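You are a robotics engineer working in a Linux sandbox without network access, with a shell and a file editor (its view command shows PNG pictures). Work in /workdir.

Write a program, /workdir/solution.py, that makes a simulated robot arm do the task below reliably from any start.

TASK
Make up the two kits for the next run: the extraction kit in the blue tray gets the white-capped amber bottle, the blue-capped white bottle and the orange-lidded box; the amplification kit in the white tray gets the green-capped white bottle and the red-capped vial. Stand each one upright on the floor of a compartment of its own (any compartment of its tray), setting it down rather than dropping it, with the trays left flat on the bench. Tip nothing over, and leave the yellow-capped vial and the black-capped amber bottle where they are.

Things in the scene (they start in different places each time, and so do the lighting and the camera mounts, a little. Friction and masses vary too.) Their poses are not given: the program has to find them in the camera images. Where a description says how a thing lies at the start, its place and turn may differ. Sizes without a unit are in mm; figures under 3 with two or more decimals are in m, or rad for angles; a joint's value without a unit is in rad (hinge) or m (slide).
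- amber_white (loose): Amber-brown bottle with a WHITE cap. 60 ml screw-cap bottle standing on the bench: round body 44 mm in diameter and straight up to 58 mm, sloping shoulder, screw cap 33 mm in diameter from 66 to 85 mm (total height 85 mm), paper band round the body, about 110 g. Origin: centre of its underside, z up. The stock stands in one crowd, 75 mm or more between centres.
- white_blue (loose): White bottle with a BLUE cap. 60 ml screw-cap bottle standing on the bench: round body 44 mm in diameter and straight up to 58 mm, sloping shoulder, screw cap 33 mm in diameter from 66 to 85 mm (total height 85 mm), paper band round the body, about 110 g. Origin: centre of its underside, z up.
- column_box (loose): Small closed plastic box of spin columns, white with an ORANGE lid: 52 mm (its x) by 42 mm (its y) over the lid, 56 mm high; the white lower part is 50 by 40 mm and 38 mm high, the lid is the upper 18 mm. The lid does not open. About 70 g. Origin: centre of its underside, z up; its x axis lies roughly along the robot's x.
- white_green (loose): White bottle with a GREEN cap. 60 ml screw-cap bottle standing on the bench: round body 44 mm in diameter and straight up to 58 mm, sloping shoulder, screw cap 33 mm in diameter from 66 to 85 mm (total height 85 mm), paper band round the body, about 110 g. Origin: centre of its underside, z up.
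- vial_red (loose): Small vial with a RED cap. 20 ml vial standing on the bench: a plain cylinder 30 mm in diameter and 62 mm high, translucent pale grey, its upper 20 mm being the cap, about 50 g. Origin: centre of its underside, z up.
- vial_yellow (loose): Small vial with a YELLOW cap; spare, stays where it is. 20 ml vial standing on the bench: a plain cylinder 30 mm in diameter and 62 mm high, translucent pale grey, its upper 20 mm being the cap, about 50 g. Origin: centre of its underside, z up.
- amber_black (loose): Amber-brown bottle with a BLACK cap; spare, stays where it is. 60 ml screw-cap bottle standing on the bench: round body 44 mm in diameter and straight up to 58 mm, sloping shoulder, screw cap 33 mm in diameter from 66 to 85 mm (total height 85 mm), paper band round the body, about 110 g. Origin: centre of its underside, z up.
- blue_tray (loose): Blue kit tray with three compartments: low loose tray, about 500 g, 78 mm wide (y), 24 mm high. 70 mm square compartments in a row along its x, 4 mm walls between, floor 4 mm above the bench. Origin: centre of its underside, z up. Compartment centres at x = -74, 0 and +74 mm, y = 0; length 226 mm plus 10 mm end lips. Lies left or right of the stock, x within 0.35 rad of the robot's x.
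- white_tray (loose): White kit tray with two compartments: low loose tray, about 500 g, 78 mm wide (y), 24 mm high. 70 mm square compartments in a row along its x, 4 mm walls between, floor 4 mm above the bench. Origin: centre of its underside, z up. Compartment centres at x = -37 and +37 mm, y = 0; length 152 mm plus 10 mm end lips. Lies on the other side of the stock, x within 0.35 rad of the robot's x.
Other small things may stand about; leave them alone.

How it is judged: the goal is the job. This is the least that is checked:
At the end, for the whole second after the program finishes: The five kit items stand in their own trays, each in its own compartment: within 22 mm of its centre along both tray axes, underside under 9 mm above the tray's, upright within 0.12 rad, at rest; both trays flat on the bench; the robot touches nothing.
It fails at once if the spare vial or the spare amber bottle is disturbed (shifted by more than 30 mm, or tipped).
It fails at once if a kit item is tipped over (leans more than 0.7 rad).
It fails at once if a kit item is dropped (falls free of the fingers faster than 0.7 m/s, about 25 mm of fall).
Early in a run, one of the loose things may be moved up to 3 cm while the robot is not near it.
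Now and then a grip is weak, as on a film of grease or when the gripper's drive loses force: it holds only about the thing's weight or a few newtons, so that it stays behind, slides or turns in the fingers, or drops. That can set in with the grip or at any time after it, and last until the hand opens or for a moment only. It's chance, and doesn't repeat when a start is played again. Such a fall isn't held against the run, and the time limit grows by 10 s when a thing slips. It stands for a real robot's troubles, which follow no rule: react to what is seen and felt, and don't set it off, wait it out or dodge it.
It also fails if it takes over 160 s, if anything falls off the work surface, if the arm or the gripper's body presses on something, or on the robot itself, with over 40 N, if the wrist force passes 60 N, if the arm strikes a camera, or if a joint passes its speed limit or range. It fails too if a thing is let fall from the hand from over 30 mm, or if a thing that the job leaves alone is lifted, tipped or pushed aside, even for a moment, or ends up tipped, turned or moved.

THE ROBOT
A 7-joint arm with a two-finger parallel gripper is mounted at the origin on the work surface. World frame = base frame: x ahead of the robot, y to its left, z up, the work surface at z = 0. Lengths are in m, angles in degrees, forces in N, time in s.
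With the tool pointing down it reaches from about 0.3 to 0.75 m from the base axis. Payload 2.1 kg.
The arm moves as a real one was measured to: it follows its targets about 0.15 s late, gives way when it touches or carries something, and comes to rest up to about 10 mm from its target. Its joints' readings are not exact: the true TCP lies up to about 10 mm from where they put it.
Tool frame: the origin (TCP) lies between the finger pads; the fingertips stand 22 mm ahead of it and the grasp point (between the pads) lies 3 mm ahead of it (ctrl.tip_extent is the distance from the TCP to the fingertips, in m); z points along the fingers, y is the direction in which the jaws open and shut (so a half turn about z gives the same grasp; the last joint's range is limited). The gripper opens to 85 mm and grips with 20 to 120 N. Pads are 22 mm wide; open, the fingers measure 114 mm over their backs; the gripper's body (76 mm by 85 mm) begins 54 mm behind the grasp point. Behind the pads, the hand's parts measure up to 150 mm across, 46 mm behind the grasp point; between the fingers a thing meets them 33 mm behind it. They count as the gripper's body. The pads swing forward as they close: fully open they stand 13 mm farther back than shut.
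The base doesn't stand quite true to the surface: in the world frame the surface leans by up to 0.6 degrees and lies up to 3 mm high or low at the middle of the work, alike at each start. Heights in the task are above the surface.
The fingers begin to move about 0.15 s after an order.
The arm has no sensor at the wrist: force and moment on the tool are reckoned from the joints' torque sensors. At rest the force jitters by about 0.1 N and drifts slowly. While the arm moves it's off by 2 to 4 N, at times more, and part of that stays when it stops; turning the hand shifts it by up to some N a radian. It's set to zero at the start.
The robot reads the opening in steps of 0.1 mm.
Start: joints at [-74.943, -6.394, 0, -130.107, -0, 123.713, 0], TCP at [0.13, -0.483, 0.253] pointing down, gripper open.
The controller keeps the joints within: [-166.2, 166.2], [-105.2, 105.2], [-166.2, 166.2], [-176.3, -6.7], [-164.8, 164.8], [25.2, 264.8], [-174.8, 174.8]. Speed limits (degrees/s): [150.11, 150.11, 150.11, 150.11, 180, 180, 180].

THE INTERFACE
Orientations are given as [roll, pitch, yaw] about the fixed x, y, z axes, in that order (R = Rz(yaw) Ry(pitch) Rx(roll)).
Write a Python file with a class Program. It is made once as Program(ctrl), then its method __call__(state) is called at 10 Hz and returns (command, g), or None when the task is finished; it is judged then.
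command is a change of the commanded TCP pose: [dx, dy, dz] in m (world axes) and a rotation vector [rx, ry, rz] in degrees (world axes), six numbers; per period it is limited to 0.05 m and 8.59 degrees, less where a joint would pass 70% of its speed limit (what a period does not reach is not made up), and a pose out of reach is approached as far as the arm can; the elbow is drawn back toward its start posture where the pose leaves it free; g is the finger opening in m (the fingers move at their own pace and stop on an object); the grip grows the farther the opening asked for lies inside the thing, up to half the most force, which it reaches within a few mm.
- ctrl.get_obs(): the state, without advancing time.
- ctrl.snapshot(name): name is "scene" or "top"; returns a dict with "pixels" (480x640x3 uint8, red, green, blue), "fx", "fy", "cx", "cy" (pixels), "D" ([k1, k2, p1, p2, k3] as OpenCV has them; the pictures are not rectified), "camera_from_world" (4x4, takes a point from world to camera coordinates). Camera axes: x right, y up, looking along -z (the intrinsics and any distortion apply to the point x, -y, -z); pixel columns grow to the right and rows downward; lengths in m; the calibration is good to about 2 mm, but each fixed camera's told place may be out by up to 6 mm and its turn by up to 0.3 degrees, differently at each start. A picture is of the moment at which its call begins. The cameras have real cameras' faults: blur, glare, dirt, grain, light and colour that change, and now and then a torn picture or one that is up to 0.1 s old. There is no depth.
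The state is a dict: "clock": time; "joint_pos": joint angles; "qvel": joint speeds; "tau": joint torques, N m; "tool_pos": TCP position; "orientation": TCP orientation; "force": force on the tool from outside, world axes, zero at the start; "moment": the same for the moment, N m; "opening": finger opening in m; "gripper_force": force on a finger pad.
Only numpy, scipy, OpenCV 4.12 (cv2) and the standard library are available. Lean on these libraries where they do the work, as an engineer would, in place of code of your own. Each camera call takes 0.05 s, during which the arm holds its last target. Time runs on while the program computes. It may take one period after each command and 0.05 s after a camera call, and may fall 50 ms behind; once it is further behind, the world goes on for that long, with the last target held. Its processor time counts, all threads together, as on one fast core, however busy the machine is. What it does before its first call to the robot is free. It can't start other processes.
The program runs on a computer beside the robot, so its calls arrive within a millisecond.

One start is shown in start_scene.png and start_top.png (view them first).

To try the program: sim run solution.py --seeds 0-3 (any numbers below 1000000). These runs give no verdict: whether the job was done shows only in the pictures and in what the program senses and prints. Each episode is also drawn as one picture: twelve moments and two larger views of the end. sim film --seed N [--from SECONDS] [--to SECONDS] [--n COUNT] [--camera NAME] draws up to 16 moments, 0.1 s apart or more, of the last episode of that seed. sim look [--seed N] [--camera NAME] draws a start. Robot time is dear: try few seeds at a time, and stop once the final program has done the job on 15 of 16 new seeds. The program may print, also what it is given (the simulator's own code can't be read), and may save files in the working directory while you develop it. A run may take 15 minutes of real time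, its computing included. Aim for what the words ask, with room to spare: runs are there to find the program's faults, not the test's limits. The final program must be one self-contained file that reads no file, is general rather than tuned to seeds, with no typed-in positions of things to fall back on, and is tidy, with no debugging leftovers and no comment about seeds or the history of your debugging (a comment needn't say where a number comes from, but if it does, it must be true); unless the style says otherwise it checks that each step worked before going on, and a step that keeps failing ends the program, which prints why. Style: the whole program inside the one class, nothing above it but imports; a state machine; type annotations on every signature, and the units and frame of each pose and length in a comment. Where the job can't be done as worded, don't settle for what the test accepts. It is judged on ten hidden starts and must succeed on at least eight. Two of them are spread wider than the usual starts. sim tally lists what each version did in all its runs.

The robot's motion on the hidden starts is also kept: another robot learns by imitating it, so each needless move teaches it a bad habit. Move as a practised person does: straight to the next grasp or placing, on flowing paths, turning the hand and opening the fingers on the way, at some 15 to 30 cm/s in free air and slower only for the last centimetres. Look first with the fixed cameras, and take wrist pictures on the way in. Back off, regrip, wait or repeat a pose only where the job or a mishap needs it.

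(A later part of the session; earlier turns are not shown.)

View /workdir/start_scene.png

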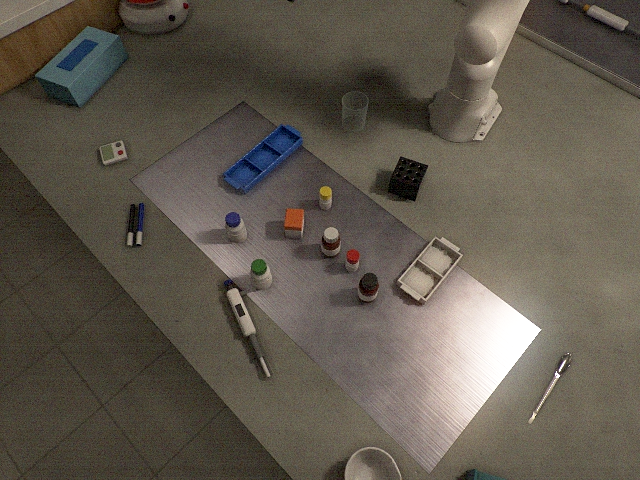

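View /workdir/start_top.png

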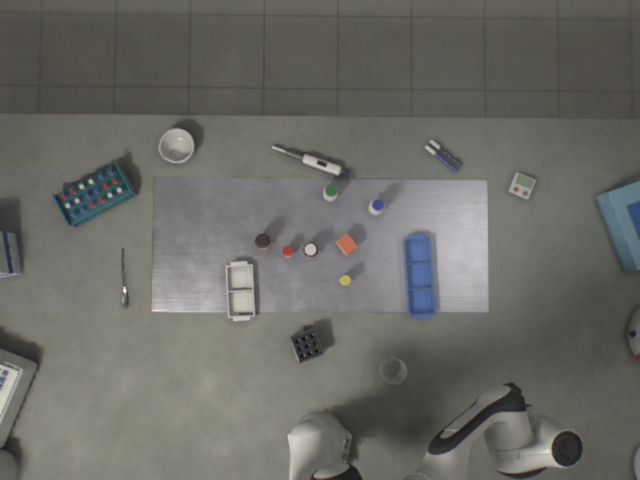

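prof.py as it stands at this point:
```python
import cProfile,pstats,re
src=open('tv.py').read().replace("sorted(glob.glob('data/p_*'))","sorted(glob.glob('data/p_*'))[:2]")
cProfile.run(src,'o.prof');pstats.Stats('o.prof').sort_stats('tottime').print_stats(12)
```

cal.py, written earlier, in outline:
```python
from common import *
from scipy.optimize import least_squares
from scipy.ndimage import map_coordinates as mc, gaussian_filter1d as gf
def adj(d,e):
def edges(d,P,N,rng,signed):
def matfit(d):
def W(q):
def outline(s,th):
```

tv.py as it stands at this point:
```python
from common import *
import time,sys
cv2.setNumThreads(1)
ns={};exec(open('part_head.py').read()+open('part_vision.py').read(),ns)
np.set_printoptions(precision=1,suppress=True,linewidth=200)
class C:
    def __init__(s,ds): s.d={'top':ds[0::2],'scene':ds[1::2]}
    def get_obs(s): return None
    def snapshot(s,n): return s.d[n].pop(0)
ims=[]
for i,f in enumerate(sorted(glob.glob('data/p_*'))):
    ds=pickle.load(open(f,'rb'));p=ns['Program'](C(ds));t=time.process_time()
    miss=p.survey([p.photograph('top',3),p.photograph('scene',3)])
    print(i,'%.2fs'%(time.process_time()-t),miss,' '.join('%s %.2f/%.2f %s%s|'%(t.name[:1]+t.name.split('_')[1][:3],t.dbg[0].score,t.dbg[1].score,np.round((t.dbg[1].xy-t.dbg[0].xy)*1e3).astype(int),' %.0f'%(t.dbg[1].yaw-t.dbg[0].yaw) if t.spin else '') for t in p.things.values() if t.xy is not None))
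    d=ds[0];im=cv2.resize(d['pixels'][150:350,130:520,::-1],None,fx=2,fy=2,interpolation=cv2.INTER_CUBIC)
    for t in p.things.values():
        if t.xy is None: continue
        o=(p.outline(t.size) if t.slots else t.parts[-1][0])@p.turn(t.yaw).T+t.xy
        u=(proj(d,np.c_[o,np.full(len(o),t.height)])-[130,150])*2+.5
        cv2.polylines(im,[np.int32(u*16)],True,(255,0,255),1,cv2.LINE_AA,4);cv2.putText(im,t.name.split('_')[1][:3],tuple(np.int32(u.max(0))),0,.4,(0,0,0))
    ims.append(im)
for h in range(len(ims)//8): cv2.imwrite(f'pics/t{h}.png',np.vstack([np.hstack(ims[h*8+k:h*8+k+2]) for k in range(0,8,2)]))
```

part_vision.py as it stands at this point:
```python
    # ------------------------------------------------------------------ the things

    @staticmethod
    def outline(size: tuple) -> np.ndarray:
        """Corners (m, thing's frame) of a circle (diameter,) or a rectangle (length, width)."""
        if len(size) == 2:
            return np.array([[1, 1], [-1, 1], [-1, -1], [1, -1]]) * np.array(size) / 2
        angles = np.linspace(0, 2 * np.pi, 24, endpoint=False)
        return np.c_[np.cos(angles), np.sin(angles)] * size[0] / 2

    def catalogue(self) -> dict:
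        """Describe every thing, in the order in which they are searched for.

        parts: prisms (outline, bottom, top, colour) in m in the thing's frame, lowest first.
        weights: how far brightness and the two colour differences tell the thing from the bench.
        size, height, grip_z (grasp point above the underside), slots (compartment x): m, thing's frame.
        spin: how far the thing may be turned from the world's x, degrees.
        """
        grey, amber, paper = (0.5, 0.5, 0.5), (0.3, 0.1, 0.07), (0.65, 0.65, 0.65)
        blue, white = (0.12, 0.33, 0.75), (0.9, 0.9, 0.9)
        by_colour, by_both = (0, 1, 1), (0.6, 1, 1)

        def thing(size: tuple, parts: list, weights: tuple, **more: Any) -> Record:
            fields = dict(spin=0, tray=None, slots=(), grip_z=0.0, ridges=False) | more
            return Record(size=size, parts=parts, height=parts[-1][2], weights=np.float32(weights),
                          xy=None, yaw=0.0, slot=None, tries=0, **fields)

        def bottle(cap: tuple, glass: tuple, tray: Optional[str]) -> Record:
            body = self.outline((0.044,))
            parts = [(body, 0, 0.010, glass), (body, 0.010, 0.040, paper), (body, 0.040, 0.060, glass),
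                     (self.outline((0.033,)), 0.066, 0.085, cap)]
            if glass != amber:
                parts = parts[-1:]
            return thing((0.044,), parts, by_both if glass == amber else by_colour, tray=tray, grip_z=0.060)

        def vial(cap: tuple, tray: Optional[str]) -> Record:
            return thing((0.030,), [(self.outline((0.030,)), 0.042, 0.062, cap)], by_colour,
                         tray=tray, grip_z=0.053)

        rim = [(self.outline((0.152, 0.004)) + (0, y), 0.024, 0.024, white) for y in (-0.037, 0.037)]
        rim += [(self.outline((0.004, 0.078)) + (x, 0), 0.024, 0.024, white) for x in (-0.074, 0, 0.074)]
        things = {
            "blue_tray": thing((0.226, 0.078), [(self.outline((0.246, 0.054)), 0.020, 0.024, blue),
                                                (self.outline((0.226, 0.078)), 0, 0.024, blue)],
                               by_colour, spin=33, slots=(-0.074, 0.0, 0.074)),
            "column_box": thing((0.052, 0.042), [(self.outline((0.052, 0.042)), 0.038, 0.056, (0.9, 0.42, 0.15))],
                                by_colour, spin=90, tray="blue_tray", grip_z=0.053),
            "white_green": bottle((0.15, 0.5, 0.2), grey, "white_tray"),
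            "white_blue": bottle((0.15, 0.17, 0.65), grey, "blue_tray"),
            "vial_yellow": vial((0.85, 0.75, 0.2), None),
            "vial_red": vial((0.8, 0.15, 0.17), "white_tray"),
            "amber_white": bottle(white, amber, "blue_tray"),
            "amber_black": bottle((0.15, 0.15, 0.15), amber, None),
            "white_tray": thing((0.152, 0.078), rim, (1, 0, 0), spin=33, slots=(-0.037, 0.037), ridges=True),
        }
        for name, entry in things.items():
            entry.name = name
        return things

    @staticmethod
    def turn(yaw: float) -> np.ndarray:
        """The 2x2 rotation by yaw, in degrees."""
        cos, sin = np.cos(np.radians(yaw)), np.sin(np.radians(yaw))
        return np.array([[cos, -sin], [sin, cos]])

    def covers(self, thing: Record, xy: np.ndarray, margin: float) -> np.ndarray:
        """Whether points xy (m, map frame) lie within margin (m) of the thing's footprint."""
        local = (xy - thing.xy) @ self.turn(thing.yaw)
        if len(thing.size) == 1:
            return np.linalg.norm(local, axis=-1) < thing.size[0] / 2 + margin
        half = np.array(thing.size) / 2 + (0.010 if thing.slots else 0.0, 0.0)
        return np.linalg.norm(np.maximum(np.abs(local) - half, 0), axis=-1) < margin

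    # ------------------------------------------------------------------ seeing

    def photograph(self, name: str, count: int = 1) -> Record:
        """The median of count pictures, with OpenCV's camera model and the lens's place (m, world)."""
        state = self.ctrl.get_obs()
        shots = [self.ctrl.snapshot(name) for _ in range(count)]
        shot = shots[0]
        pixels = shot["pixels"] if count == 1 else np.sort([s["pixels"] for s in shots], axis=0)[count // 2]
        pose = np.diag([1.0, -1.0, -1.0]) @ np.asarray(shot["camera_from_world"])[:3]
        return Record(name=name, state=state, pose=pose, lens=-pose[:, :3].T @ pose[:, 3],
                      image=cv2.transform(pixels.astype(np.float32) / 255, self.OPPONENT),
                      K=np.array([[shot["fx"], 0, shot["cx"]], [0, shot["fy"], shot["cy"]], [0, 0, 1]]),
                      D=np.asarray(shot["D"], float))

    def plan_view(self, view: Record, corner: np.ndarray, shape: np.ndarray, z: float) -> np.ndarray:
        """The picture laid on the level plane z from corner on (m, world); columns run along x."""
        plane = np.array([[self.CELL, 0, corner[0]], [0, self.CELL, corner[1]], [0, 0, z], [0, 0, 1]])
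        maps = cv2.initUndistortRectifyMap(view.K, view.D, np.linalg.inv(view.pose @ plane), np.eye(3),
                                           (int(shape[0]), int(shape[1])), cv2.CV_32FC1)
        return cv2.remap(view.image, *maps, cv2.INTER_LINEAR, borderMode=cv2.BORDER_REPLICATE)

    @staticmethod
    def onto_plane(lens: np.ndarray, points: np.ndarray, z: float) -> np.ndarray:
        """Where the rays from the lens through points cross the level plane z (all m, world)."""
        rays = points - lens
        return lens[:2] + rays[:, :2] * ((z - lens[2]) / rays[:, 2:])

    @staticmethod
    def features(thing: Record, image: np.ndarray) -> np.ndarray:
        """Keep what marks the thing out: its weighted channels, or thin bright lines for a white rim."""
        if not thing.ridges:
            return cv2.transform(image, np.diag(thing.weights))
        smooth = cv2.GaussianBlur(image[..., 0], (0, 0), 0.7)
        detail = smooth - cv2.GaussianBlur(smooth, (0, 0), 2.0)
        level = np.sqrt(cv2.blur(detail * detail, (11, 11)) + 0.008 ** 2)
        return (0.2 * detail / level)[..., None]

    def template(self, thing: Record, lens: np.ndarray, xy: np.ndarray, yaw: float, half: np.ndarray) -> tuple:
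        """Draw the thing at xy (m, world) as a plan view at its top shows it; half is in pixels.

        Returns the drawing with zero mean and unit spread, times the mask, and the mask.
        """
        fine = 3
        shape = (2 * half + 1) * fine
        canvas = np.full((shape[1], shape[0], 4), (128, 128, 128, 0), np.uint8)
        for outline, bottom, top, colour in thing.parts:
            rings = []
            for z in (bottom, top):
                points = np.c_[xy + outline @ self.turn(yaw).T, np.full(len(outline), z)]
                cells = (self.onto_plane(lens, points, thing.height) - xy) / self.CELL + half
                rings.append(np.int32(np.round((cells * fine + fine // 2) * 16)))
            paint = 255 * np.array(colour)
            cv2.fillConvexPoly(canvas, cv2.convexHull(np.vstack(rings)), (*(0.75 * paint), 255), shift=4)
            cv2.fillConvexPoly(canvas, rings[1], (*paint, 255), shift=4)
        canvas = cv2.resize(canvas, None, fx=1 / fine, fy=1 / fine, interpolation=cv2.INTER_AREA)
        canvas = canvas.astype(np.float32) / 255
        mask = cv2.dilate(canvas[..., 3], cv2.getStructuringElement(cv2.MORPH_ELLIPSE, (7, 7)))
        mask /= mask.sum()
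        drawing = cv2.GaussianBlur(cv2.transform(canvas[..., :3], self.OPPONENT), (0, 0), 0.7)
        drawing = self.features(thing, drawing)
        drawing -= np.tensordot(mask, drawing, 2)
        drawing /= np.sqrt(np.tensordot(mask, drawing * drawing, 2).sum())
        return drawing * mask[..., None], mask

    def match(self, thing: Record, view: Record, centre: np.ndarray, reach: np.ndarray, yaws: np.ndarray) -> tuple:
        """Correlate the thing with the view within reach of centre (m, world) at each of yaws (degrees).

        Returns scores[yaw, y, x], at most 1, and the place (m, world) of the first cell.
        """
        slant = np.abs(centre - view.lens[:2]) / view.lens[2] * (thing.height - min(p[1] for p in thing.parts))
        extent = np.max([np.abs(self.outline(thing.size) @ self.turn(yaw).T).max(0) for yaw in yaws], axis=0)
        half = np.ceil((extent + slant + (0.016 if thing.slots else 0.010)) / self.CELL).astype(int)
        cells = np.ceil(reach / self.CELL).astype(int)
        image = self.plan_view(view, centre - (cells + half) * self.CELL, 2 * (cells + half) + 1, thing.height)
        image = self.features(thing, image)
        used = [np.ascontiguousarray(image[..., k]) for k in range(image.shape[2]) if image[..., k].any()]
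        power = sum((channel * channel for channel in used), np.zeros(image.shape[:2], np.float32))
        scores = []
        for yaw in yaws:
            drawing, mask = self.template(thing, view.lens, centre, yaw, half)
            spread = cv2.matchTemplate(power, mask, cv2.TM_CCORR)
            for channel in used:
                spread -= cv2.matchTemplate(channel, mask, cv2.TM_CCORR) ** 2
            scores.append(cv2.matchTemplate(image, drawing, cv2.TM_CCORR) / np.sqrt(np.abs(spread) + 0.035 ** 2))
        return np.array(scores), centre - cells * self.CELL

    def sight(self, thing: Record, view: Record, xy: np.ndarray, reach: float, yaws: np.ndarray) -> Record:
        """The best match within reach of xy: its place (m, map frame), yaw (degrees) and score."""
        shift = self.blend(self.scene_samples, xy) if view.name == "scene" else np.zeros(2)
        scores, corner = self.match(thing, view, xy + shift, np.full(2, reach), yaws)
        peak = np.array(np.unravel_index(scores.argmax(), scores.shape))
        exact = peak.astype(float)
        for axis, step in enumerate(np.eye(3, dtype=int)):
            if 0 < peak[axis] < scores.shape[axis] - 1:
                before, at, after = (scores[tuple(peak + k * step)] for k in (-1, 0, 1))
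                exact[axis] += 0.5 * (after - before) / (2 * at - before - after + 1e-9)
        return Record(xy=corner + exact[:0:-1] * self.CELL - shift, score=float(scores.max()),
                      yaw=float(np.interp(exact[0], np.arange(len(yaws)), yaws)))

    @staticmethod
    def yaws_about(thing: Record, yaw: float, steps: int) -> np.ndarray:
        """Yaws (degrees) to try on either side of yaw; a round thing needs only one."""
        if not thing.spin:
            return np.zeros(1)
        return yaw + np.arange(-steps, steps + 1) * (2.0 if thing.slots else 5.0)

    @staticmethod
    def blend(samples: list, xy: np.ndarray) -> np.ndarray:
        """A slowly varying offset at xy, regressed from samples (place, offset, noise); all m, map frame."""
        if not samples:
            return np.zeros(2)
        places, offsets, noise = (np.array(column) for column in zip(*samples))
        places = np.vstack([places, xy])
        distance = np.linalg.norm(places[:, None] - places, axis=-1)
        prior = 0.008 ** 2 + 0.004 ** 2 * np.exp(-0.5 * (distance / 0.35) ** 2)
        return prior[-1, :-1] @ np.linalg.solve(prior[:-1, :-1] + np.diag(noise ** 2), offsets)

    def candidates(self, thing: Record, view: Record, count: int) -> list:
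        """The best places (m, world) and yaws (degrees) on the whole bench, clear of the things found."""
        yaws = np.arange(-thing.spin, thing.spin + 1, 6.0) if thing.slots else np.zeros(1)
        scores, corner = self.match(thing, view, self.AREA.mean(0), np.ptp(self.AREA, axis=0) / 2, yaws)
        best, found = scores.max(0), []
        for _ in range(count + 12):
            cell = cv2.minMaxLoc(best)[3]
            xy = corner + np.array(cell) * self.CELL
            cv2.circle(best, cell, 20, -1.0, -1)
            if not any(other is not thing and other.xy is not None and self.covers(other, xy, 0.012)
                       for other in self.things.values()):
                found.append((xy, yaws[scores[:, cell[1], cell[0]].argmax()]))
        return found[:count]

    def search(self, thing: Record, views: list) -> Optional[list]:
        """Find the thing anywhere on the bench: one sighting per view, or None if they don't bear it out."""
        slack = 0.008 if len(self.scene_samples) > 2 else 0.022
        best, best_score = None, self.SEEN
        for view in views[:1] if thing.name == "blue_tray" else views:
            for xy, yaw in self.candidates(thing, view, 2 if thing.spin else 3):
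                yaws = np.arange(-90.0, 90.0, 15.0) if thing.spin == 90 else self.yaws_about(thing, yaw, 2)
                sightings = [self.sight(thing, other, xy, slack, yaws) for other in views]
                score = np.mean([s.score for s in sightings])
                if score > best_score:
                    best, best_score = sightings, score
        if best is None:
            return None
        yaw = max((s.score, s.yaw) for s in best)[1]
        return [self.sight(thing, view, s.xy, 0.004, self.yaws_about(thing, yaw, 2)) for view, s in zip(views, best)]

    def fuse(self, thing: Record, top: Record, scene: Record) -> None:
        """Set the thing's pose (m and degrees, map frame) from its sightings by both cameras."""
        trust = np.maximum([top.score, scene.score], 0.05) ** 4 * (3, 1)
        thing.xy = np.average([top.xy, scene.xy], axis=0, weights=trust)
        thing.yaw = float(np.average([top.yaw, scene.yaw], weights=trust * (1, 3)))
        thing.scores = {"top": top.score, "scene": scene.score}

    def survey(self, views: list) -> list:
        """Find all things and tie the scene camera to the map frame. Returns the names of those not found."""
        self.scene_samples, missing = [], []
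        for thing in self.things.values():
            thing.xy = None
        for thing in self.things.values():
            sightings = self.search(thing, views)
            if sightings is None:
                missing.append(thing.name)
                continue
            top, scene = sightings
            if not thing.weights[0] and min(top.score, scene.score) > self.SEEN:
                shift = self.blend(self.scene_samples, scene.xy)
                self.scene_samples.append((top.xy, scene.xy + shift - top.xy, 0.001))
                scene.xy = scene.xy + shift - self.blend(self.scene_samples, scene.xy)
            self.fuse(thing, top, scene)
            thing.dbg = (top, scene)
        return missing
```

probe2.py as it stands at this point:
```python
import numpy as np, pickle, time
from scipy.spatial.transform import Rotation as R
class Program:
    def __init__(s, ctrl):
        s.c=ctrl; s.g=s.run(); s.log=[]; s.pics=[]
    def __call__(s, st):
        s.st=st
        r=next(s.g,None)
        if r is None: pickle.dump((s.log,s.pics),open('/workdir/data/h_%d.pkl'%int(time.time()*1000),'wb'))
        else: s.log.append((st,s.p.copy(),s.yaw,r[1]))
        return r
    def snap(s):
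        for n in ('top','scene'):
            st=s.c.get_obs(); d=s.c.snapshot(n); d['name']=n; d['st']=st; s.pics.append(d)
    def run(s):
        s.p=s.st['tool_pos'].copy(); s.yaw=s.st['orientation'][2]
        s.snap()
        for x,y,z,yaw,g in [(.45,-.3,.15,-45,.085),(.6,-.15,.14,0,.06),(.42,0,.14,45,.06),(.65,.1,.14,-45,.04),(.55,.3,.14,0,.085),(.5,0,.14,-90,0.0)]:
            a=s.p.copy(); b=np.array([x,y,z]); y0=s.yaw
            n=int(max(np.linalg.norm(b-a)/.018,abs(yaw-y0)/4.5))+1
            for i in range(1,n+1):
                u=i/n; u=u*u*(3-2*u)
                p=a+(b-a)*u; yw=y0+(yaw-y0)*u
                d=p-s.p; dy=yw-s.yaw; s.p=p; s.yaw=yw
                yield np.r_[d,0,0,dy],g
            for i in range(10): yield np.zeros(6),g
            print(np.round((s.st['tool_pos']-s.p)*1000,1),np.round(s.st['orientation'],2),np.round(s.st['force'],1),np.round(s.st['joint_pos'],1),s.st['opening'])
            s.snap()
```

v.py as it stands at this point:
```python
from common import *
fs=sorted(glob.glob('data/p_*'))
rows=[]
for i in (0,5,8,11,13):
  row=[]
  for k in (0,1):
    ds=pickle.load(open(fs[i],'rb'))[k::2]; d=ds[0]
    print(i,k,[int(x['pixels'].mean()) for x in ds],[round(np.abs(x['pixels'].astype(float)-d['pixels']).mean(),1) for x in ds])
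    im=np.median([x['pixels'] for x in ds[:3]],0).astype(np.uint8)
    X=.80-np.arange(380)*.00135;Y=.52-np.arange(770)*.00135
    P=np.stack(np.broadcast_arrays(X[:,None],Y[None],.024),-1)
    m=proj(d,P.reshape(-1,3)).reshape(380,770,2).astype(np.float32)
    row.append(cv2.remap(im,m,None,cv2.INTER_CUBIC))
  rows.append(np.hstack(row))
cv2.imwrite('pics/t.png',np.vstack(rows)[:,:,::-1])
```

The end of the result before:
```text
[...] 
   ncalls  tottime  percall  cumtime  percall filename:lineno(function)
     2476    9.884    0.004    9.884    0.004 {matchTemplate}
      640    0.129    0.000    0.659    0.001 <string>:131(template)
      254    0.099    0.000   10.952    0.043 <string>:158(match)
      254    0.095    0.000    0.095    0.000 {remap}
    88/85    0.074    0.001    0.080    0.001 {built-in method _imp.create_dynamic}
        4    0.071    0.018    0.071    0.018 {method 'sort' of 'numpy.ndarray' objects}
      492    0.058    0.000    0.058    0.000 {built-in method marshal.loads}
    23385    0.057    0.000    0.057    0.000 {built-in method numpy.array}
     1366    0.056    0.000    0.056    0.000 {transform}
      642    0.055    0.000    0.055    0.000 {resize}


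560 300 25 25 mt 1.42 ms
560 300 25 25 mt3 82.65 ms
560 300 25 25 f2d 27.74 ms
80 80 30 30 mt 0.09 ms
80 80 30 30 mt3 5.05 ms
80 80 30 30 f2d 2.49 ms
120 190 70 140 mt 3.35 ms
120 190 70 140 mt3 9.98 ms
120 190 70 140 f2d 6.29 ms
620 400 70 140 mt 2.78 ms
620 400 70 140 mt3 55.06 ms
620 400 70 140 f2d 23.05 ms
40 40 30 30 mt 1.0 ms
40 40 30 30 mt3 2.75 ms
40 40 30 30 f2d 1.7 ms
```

```bash
cd /workdir; python3 - <<'E'
s=open('part_vision.py').read()
s=s.replace('''        used = [np.ascontiguousarray(image[..., k]) for k in range(image.shape[2]) if image[..., k].any()]
        power = sum((channel * channel for channel in used), np.zeros(image.shape[:2], np.float32))
''','''        channels, power = cv2.split(image), np.einsum("ijk,ijk->ij", image, image)
''')
s=s.replace('''            spread = cv2.matchTemplate(power, mask, cv2.TM_CCORR)
            for channel in used:
                spread -= cv2.matchTemplate(channel, mask, cv2.TM_CCORR) ** 2
            scores.append(cv2.matchTemplate(image, drawing, cv2.TM_CCORR) / np.sqrt(np.abs(spread) + 0.035 ** 2))
''','''            likeness, spread = 0.0, cv2.matchTemplate(power, mask, cv2.TM_CCORR)
            for channel, drawn in zip(channels, cv2.split(drawing)):
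                likeness += cv2.matchTemplate(channel, drawn, cv2.TM_CCORR)
                spread -= cv2.matchTemplate(channel, mask, cv2.TM_CCORR) ** 2
            scores.append(likeness / np.sqrt(np.abs(spread) + 0.035 ** 2))
''')
s=s.replace("return cv2.transform(image, np.diag(thing.weights))","return cv2.transform(image, np.diag(thing.weights)[thing.weights > 0])")
s=s.replace('''        for view in views[:1] if thing.name == "blue_tray" else views:
            for xy, yaw in self.candidates(thing, view, 2 if thing.spin else 3):
''','''        for view in views:
            if best_score > self.SURE:
                break
            for xy, yaw in self.candidates(thing, view, 1 if thing.spin else 3):
''')
s=s.replace("                if score > best_score:","                thing.all = getattr(thing,'all',[])+[score]\n                if score > best_score:")
s=s.replace("np.sort([s[\"pixels\"] for s in shots], axis=0)[count // 2]","np.median([s[\"pixels\"] for s in shots], axis=0)")
open('part_vision.py','w').write(s)
s=open('part_head.py').read()
s=s.replace("    # Rows","    SURE = 0.62           # match score that ends a search\n    # Rows")
open('part_head.py','w').write(s)
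s=open('tv.py').read()
s=s.replace("    d=ds[0];","    print('     ',[np.round(np.array(t.all)*100).astype(int).tolist() for t in p.things.values()])\n    d=ds[0];")
open('tv.py','w').write(s)
E
python3 tv.py | cut -c1-150; python3 prof.py | tail -16 | cut -c1-150
cat > part_touch.py <<'E'
    def __call__(s, st):
        s.st=st
        if not hasattr(s,'g'): s.g=s.run(); s.log=[]; s.pics=[]
        r=next(s.g,None)
        if r is None:
            import pickle,time
            pickle.dump((s.log,s.pics),open('/workdir/data/h_%d.pkl'%int(time.time()*1000),'wb'))
        else: s.log.append((st,s.p.copy(),s.yaw,r[1]))
        return r
    def snap(s):
        for n in ('top','scene'):
            st=s.ctrl.get_obs(); d=s.ctrl.snapshot(n); d['name']=n; d['st']=st; s.pics.append(d)
    def go(s,b,yaw,v=.018):
        a=s.p.copy();y0=s.yaw;n=int(max(np.linalg.norm(b-a)/v,abs(yaw-y0)/4.5))+3
        for i in range(1,n+1):
            u=i/n; u=u*u*(3-2*u);p=a+(b-a)*u; yw=y0+(yaw-y0)*u
            d=p-s.p; dy=yw-s.yaw; s.p=p; s.yaw=yw
            yield np.r_[d,0,0,dy],0.
    def run(s):
        s.p=s.st['tool_pos'].copy(); s.yaw=s.st['orientation'][2]
        s.snap(); print(s.survey([s.photograph('top',3),s.photograph('scene',3)]),s.ctrl.get_obs()['clock'])
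        G=np.stack(np.meshgrid(np.arange(.42,.72,.01),np.arange(-.4,.4,.01)),-1).reshape(-1,2)
        for t in s.things.values(): G=G[~s.covers(t,G,.04 if t.slots else .085)]
        for w in [(.45,-.3),(.7,0),(.5,.25)]:
            xy=G[np.linalg.norm(G-w,axis=1).argmin()]
            yield from s.go(np.r_[xy,.14],0); yield from s.go(np.r_[xy,.04],0,.012)
            for i in range(4): yield np.zeros(6),0.
            f0=s.st['force'][2];L=[]
            for i in range(30):
                L.append((round(s.p[2]*1e3,1),round(s.st['tool_pos'][2]*1e3,1),round(s.st['force'][2]-f0,1)))
                if s.st['force'][2]-f0>5: break
                s.p[2]-=.0015; yield np.r_[0,0,-.0015,0,0,0],0.
            for i in range(3): yield np.zeros(6),0.
            print(xy.round(2),np.array(L[-7:]).tolist(),'rest',round(s.st['tool_pos'][2]*1e3,1),round(s.st['force'][2]-f0,1)); s.snap()
            yield from s.go(np.r_[xy,.14],0)
E
cat part_head.py part_vision.py part_touch.py > probe3.py; sim run probe3.py --seeds 8-12
```

```text
0 1.78s [] btra 0.85/0.81 [0 0] 0| cbox 0.87/0.95 [0 0] 0| wgre 0.81/0.82 [0 0]| wblu 0.91/0.91 [0 0]| vyel 0.93/0.93 [0 0]| vred 0.92/0.93 [0 0]| awh
      [[83], [91], [82, 22, 21], [91, 22, 40], [92, 56, 28], [92, 35, 26], [87, 32, -5], [79, 28, 14], [67]]
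1 1.73s [] btra 0.88/0.75 [0 0] 0| cbox 0.94/0.94 [0 0] 0| wgre 0.82/0.82 [0 0]| wblu 0.92/0.91 [0 0]| vyel 0.94/0.93 [0 0]| vred 0.94/0.92 [0 0]| awh
      [[81], [92], [82, 36, 26], [91, 24, 25], [93, 57, 28], [92, 27, 34], [82, 27, 37], [81, 31, 44], [71]]
2 1.77s [] btra 0.84/0.87 [0 0] 0| cbox 0.94/0.95 [0 0] -0| wgre 0.82/0.87 [0 0]| wblu 0.91/0.94 [0 0]| vyel 0.93/0.94 [0 0]| vred 0.92/0.94 [0 0]| aw
      [[85], [94], [84, 36, 15], [92, 22, 22], [93, 58, 30], [92, 28, 23], [80, 31, 35], [74, 46, 35], [72]]
3 1.77s [] btra 0.86/0.72 [0 0] 0| cbox 0.93/0.92 [0 0] 1| wgre 0.76/0.66 [0 0]| wblu 0.90/0.83 [0 0]| vyel 0.92/0.92 [0 0]| vred 0.91/0.90 [0 0]| awh
      [[78], [92], [71, 28, 28], [87, 26, 38], [92, 59, 23], [90, 15, 16], [88, 28, 30], [80, 41, 22], [67]]
4 1.69s [] btra 0.82/0.83 [0 0] 0| cbox 0.93/0.92 [0 0] -0| wgre 0.79/0.86 [0 0]| wblu 0.91/0.93 [0 0]| vyel 0.92/0.94 [0 0]| vred 0.90/0.94 [0 0]| aw
      [[82], [92], [83, 25, 19], [91, 22, 37], [92, 55, 28], [92, 22, 12], [85, 31, 41], [79, 37, 30], [63]]
5 1.75s [] btra 0.88/0.81 [0 0] 1| cbox 0.94/0.94 [0 0] -0| wgre 0.86/0.83 [0 0]| wblu 0.91/0.92 [-1  0]| vyel 0.93/0.92 [0 1]| vred 0.93/0.92 [0 0]| 
      [[84], [91], [84, 31, 22], [91, 25, 38], [93, 60, 37], [92, 17, 30], [85, 28, 30], [72, 34, 31], [66]]
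6 1.87s [] btra 0.84/0.77 [0 0] 0| cbox 0.94/0.92 [0 0] 0| wgre 0.82/0.80 [0 0]| wblu 0.91/0.87 [0 0]| vyel 0.93/0.92 [0 0]| vred 0.93/0.89 [0 0]| awh
      [[79], [92], [80, 22, 21], [89, 39, 20], [92, 56, 30], [90, 18, 14], [89, 30, 26], [73, 23, 31], [64]]
7 1.89s [] btra 0.82/0.81 [0 0] 0| cbox 0.91/0.89 [0 0] 1| wgre 0.78/0.74 [0 0]| wblu 0.88/0.76 [0 0]| vyel 0.92/0.93 [0 0]| vred 0.92/0.90 [0 1]| awh
      [[80], [88], [75, 26, 22], [82, 39, 24], [91, 58, 31], [90, 21, 21], [76, 31, 2], [80, 54, 35], [63]]
8 1.89s [] btra 0.81/0.72 [0 0] -0| cbox 0.83/0.94 [0 0] -1| wgre 0.83/0.85 [0 0]| wblu 0.90/0.92 [0 0]| vyel 0.90/0.93 [0 0]| vred 0.92/0.92 [0 0]| a
      [[76], [87], [83, 18, 18], [91, 26, 39], [91, 56, 31], [92, 14, 20], [76, 31, 33], [76, 35, 27], [69]]
9 1.75s [] btra 0.87/0.86 [0 0] -0| cbox 0.94/0.94 [0 0] 0| wgre 0.81/0.81 [0 0]| wblu 0.90/0.92 [0 0]| vyel 0.94/0.93 [0 0]| vred 0.94/0.95 [0 0]| aw
      [[86], [93], [81, 19, 17], [91, 23, 20], [92, 57, 32], [94, 30, 24], [84, 32, 39], [72, 39, 41], [71]]
10 1.85s [] btra 0.87/0.80 [0 0] 0| cbox 0.95/0.93 [0 0] -0| wgre 0.83/0.75 [0 0]| wblu 0.92/0.90 [0 0]| vyel 0.94/0.92 [0 0]| vred 0.93/0.92 [0 0]| a
      [[82], [93], [78, 30, 25], [90, 28, 24], [92, 59, 26], [92, 26, 20], [87, 19, 32], [75, 30, 24], [64]]
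11 1.81s [] btra 0.86/0.79 [0 0] 0| cbox 0.81/0.89 [0 0] -1| wgre 0.81/0.73 [0 0]| wblu 0.85/0.87 [0 0]| vyel 0.87/0.88 [0 0]| vred 0.87/0.87 [0 0]| a
      [[82], [83], [77, 26, 17], [85, 33, 23], [86, 52, 27], [86, 18, 14], [66, 27, 39], [76, 28, 31], [63]]
12 1.80s [] btra 0.86/0.80 [0 0] -0| cbox 0.94/0.91 [0 0] 0| wgre 0.78/0.77 [0 0]| wblu 0.92/0.87 [0 0]| vyel 0.93/0.88 [0 0]| vred 0.92/0.86 [0 0]| a
      [[83], [92], [77, 21, 15], [89, 23, 35], [90, 51, 27], [88, 21, 20], [86, 35, 33], [76, 30, 27], [71]]
13 1.89s ['white_tray'] btra 0.82/0.85 [0 0] 0| cbox 0.90/0.95 [0 0] -0| wgre 0.73/0.83 [0 0]| wblu 0.89/0.92 [0 0]| vyel 0.90/0.93 [0 0]| vred 0.92/0
      [[82], [90], [77, 18, 18], [90, 23, 20], [91, 55, 31], [93, 21, 13], [88, 35, 30], [81, 36, 41], [43, 37]]
14 1.73s [] btra 0.81/0.78 [0 0] 1| cbox 0.92/0.92 [0 0] 0| wgre 0.77/0.84 [0 0]| wblu 0.90/0.91 [0 0]| vyel 0.92/0.92 [0 0]| vred 0.92/0.94 [0 0]| aw
      [[79], [90], [80, 22, 16], [90, 21, 18], [92, 58, 22], [93, 15, 25], [80, 37, 26], [78, 26, 30], [73]]
15 1.86s [] btra 0.84/0.76 [0 0] 0| cbox 0.93/0.91 [0 0] -0| wgre 0.78/0.79 [0 0]| wblu 0.90/0.90 [0 0]| vyel 0.92/0.89 [0 0]| vred 0.91/0.88 [0 0]| a
      [[80], [89], [78, 23, 14], [90, 21, 35], [90, 54, 11], [89, 15, 8], [78, 36, 34], [76, 43, 39], [70]]

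   ncalls  tottime  percall  cumtime  percall filename:lineno(function)
     1474    2.792    0.002    2.792    0.002 {matchTemplate}
        4    0.089    0.022    0.089    0.022 {method 'partition' of 'numpy.ndarray' objects}
      306    0.070    0.000    0.374    0.001 <string>:132(template)
    88/85    0.060    0.001    0.064    0.001 {built-in method _imp.create_dynamic}
      138    0.057    0.000    3.400    0.025 <string>:159(match)
      492    0.051    0.000    0.051    0.000 {built-in method marshal.loads}
      138    0.048    0.000    0.048    0.000 {remap}
      680    0.046    0.000    0.046    0.000 {transform}
      308    0.034    0.000    0.034    0.000 {resize}
      444    0.028    0.000    0.028    0.000 {split}


seed 8: ran (23.1 s, 1.5 s of it while the program computed)
  peaks (forces smoothed over 0.04 s; joint_speed as a share of its limit): {'wrist_N': 12.03, 'joint_speed': 0.18}
  printed:
    [] 1.9
    [ 0.53 -0.4 ] [[28.0, 32.7, -1.0], [26.5, 31.3, -1.0], [25.0, 29.9, -0.7], [23.5, 29.4, 2.7], [22.0, 29.4, 4.0], [20.5, 29.3, 4.8], [19.0, 29.3, 6.8]] rest 29.2 9.6
    [ 0.7  -0.03] [[26.5, 31.2, 0.4], [25.0, 29.7, 0.1], [23.5, 28.2, 0.1], [22.0, 27.9, 2.9], [20.5, 27.9, 3.2], [19.0, 27.8, 4.4], [17.5, 27.8, 5.8]] rest 27.7 7.4
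    [0.51 0.28] [[31.0, 35.9, 1.0], [29.5, 34.2, -0.4], [28.0, 32.8, 0.5], [26.5, 31.4, 0.8], [25.0, 30.0, 0.5], [23.5, 28.5, 0.2], [22.0, 28.0, 5.4]] rest 28.0 7.2
seed 9: ran (22.52 s, 1.52 s of it while the program computed)
  peaks (forces smoothed over 0.04 s; joint_speed as a share of its limit): {'wrist_N': 12.4, 'joint_speed': 0.2}
  printed:
    [] 1.9167
    [ 0.45 -0.3 ] [[32.5, 38.1, -0.4], [31.0, 36.2, 0.2], [29.5, 34.5, 0.3], [28.0, 33.0, 0.5], [26.5, 31.6, -0.2], [25.0, 30.2, 0.9], [23.5, 28.8, 11.2]] rest 28.8 10.5
    [ 0.71 -0.05] [[31.0, 35.4, 2.1], [29.5, 34.0, 3.2], [28.0, 32.6, 2.6], [26.5, 31.2, 3.3], [25.0, 29.7, 2.4], [23.5, 28.2, 2.6], [22.0, 27.9, 5.4]] rest 27.9 5.5
    [0.54 0.38] [[32.5, 37.5, -0.3], [31.0, 35.6, -0.7], [29.5, 34.0, 0.8], [28.0, 32.5, 1.5], [26.5, 31.2, 1.1], [25.0, 29.8, 1.1], [23.5, 28.3, 7.9]] rest 28.3 4.5
seed 10: ran (22.29 s, 1.39 s of it while the program computed)
  peaks (forces smoothed over 0.04 s; joint_speed as a share of its limit): {'wrist_N': 12.28, 'joint_speed': 0.21}
  printed:
    [] 1.7917
    [ 0.42 -0.39] [[32.5, 38.0, -0.2], [31.0, 36.2, 0.5], [29.5, 34.4, -0.4], [28.0, 32.9, 0.7], [26.5, 31.5, 0.5], [25.0, 30.1, 1.0], [23.5, 29.5, 10.6]] rest 29.4 11.6
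    [0.7 0. ] [[26.5, 31.2, 0.6], [25.0, 29.7, 1.5], [23.5, 28.2, 0.4], [22.0, 27.9, 2.5], [20.5, 27.8, 3.5], [19.0, 27.8, 4.7], [17.5, 27.7, 6.1]] rest 27.6 8.4
    [0.5  0.25] [[31.0, 35.9, 0.6], [29.5, 34.3, 0.5], [28.0, 32.8, 1.5], [26.5, 31.4, 0.6], [25.0, 30.0, 1.0], [23.5, 28.6, 0.1], [22.0, 27.9, 8.0]] rest 27.9 8.2
seed 11: ran (22.78 s, 1.38 s of it while the program computed)
  peaks (forces smoothed over 0.04 s; joint_speed as a share of its limit): {'wrist_N': 14.13, 'joint_speed': 0.23}
  printed:
    [] 1.7833
    [ 0.43 -0.28] [[31.0, 36.3, 1.6], [29.5, 34.6, 0.6], [28.0, 33.1, 0.2], [26.5, 31.7, 0.7], [25.0, 30.3, 0.2], [23.5, 28.8, 4.1], [22.0, 28.8, 8.3]] rest 28.7 12.0
    [0.71 0.13] [[28.0, 32.5, 1.8], [26.5, 31.1, 2.0], [25.0, 29.6, 1.3], [23.5, 28.1, 0.6], [22.0, 27.8, 3.3], [20.5, 27.8, 4.6], [19.0, 27.7, 6.1]] rest 27.7 8.1
    [0.47 0.32] [[29.5, 34.2, 0.6], [28.0, 32.8, -0.9], [26.5, 31.4, 0.0], [25.0, 30.0, -0.4], [23.5, 28.5, -0.4], [22.0, 28.2, 3.8], [20.5, 28.2, 6.2]] rest 28.1 6.3
seed 12: ran (21.35 s, 0.95 s of it while the program computed)
  peaks (forces smoothed over 0.04 s; joint_speed as a share of its limit): {'wrist_N': 12.39, 'joint_speed': 0.31}
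  printed:
    [] 1.35
    [ 0.45 -0.3 ] [[32.5, 38.1, -1.4], [31.0, 36.2, -0.5], [29.5, 34.5, -0.0], [28.0, 33.0, -0.3], [26.5, 31.6, 0.7], [25.0, 30.2, -0.1], [23.5, 28.8, 9.6]] rest 28.8 9.9
    [0.71 0.02] [[26.5, 31.2, -0.6], [25.0, 29.7, -1.3], [23.5, 28.2, -0.5], [22.0, 27.9, 1.5], [20.5, 27.8, 2.6], [19.0, 27.8, 3.7], [17.5, 27.7, 5.0]] rest 27.6 7.0
    [0.5  0.15] [[31.0, 36.0, 0.6], [29.5, 34.4, 1.0], [28.0, 32.9, 1.7], [26.5, 31.5, 2.0], [25.0, 30.1, 1.7], [23.5, 28.6, 1.3], [22.0, 27.8, 9.7]] rest 27.8 11.1
seed 8 drawn, picture: /workdir/pics/film_24_8.png
seed 9 drawn, picture: /workdir/pics/film_24_9.png
seed 10 drawn, picture: /workdir/pics/film_24_10.png
seed 11 drawn, picture: /workdir/pics/film_24_11.png
seed 12 drawn, picture: /workdir/pics/film_24_12.png
5 run
```

```bash
cd /workdir; cat > cal2.py <<'E'
from cal import *
fs=sorted(glob.glob('data/h_*'))
A=[];B=[];Ay=[];By=[]
for f in fs:
    log=pickle.load(open(f,'rb'))[0];c=np.array([l[1] for l in log]);p=np.array([l[0]['tool_pos'] for l in log]);t=np.array([l[0]['clock'] for l in log])
    cy=np.array([l[2] for l in log]);py=np.array([l[0]['orientation'][2] for l in log])
    for k in range(9,len(log)):
        if t[k]-t[k-8]>.81: continue
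        for a in range(3): A.append(c[k-8:k,a][::-1]-c[k-1,a]);B.append(p[k,a]-c[k-1,a])
        Ay.append(cy[k-8:k][::-1]-cy[k-1]);By.append(py[k]-cy[k-1])
for A_,B_ in((A,B),(Ay,By)):
  for n in (4,5,8):
    a=np.array(A_)[:,1:n];w=np.linalg.lstsq(a,B_,rcond=None)[0];print(np.r_[1-w.sum(),w],np.std(a@w-B_))
# joint fit: shared joint offsets, shared surface, cameras per run
runs=[pickle.load(open(f,'rb'))[1] for f in fs]
t=np.linspace(0.03,.97,40);P=[];N=[]
for x in(.36,.76): P+=[[x,-.5+u,0] for u in t];N+=[[1,0,0]]*40
for y in(-.5,.5): P+=[[.36+.4*u,y,0] for u in t];N+=[[0,1,0]]*40
P=np.array(P);N=np.array(N)
mats=[(i,d,edges(d,P,N,.016,False)[0]) for i,r in enumerate(runs) for d in r[:2]]
x=np.r_[33.8,-.4,.2,.8,67.5,-8.7,-.3,-1.2,np.zeros(7+6+12*len(runs))]
def cam(x,i,d): o=21+12*i+6*(d['name']=='scene');return adj(d,x[o:o+6])
def surf(x): return R.from_rotvec(x[18:21]*1e-3).as_matrix(),x[15:18]*1e-3
for rng in(.018,.008):
    obs=[]
    for i,r in enumerate(runs):
      for d in r:
        M=W(d['st']['joint_pos']+np.degrees(x[8:15]*1e-3));Q=outline(x,th)@M[:3,:3].T+M[:3,3];u=proj(d,M[:3,3]+M[:3,2]*.07)[0]
        if not(25<u[0]<615 and 25<u[1]<455):continue
        uv,w=edges(cam(x,i,d),Q,np.c_[np.cos(th),np.sin(th),0*th]@M[:3,:3].T,rng,True);obs.append((i,d,uv,w>.4*np.percentile(w,75)))
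    def f(x):
      out=[];Rs,ts=surf(x);c0=np.array([.55,0,0])
      rob=lambda r:np.sign(r)*np.sqrt(np.log1p((r/.5)**2))*.5
      for i,d,uv,ok in obs:
        M=W(d['st']['joint_pos']+np.degrees(x[8:15]*1e-3));p=proj(cam(x,i,d),outline(x,th)@M[:3,:3].T+M[:3,3])
        t=np.roll(p,-1,0)-np.roll(p,1,0);n=np.c_[t[:,1],-t[:,0]];n/=np.linalg.norm(n,axis=1)[:,None]
        out.append(rob(((uv-p)*n).sum(1)[ok]))
      for i,d,uv in mats:
        c=cam(x,i,d);Q=(P-c0)@Rs.T+c0+ts;p=proj(c,Q);t=proj(c,Q+N[:,[1,0,2]]*.001)-p;n=np.c_[t[:,1],-t[:,0]];n/=np.linalg.norm(n,axis=1)[:,None]
        out.append(rob(((uv-p)*n).sum(1))*.7)
      for r in runs[3:]:
        for d in r[2::2]:
          tip=(fk(d['st']['joint_pos']+np.degrees(x[8:15]*1e-3))[-1]@[0,0,.2804,1])[:3];out.append([((tip-c0-ts)@Rs)[2]*1e3])
      return np.concatenate(out+[x[8:15]/8,x[15:21]/4,x[21:]/3])
    x=least_squares(f,x,max_nfev=12).x;print('disc',x[:8],'joints',x[8:15],'surf',x[15:21])
print(x[21:].reshape(-1,12))
for d in runs[0][::2]:
    q=d['st']['joint_pos'];a=fk(q)[-1];b=fk(q+np.degrees(x[8:15]*1e-3))[-1]
    print(d['st']['tool_pos'],((b-a)@[0,0,.2584,1])[:3]*1e3,'tilt part',((b-a)@[0,0,.33,0])[:3]*1e3)
ims=[]
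for i,r in enumerate(runs):
  if i<3: continue
  for d in r[3::2]:
    T=fk(d['st']['joint_pos']+np.degrees(x[8:15]*1e-3))[-1];c=cam(x,i,d)
    p=proj(c,np.array([T@[a,b,.2804,1] for a in(-.011,.011) for b in(-.007,.007)])[:,:3]);u=p.mean(0)
    A=np.array([[7,0,150-7*u[0]],[0,7,200-7*u[1]]]);im=cv2.warpAffine(d['pixels'][:,:,::-1],A,(300,300),flags=cv2.INTER_CUBIC)
    for a in p: cv2.circle(im,tuple((A@np.r_[a,1]).astype(int)),2,(0,0,255),-1)
    ims.append(im)
cv2.imwrite('pics/t.png',np.hstack([np.vstack(ims[k:k+3]) for k in range(0,15,3)]))
E
time python3 cal2.py
```

View /workdir/pics/t.png

```text
[-0.14  0.58  0.81 -0.25] 0.00405103055746924
[-0.18  0.78  0.43  0.07 -0.1 ] 0.0040503704764347365
[-0.14  0.69  0.54 -0.3   0.41  0.18 -0.74  0.35] 0.00404059531895619
[-0.57  2.91 -3.12  1.78] 0.6353277107067826
[ 0.23 -0.79  3.35 -3.28  1.49] 0.6137824077466655
[-0.11  0.9  -0.72  1.87 -2.32  3.02 -2.7   1.06] 0.5749583106998764
disc [33.68 -0.56  0.44  0.54 73.24 -8.3  -0.93 -1.01] joints [ -0.14   5.71   0.39  -1.65  10.66 -15.22   0.  ] surf [-0.61 -0.55  0.79 -1.33  5.19 -0.23]
disc [33.92 -0.91  0.46  0.6  73.43 -8.32 -0.89 -0.99] joints [ -0.22   5.93   0.17  -1.22   9.31 -17.48   0.  ] surf [-0.8  -0.49  0.64 -1.37  5.   -0.17]
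[[ 2.28  0.13  4.51 -5.6  -0.71 -0.99 -2.39 -0.95  3.77 -0.19  1.04 -1.89]
 [ 0.9   0.09 -2.78 -1.42  2.61  0.71  2.69 -1.74  0.37 -2.61 -1.24 -0.09]
 [ 1.01  0.17 -2.   -0.63  0.78  2.93 -1.43  2.36 -2.76 -2.05 -2.84 -0.15]
 [-1.77 -2.09  0.54 -1.17  2.17  1.9   2.41 -0.66 -0.12 -2.63 -1.47 -0.06]
 [ 0.93  1.42 -0.83  1.65 -0.5   1.55 -3.01  0.03  0.83  4.34  3.38  0.31]
 [ 1.6   2.42  1.36 -4.43 -1.53  0.13 -0.77 -2.9  -0.35 -1.09  0.14  1.46]
 [ 1.29 -0.65  3.11 -0.46 -4.52 -0.58  1.21  1.4   2.5   1.76 -2.39 -4.02]
 [ 1.12 -4.43  3.24 -1.13  0.63  1.06  0.2   0.15  4.12  1.96  1.6   0.78]]
[ 0.13 -0.48  0.25] [ 0.07  5.73 -4.97] tilt part [0.38 8.51 0.12]
[ 0.45 -0.3   0.15] [-4.51  4.49 -5.  ] tilt part [-5.41  6.53  0.22]
[ 0.6  -0.15  0.14] [-5.84  2.58 -5.67] tilt part [-7.45  4.14 -0.06]
[ 0.42 -0.    0.14] [-6.33  1.16 -4.26] tilt part [-8.04  2.44  0.28]
[0.65 0.1  0.14] [-6.35  0.34 -5.96] tilt part [-8.42  1.14 -0.03]
[0.55 0.3  0.14] [-6.19 -1.91 -5.57] tilt part [-8.34 -1.83  0.26]
[ 0.5  -0.    0.14] [-6.36  0.79 -4.74] tilt part [-8.08  1.79  0.31]

real	1m44.224s
user	2m3.360s
sys	0m0.880s
```

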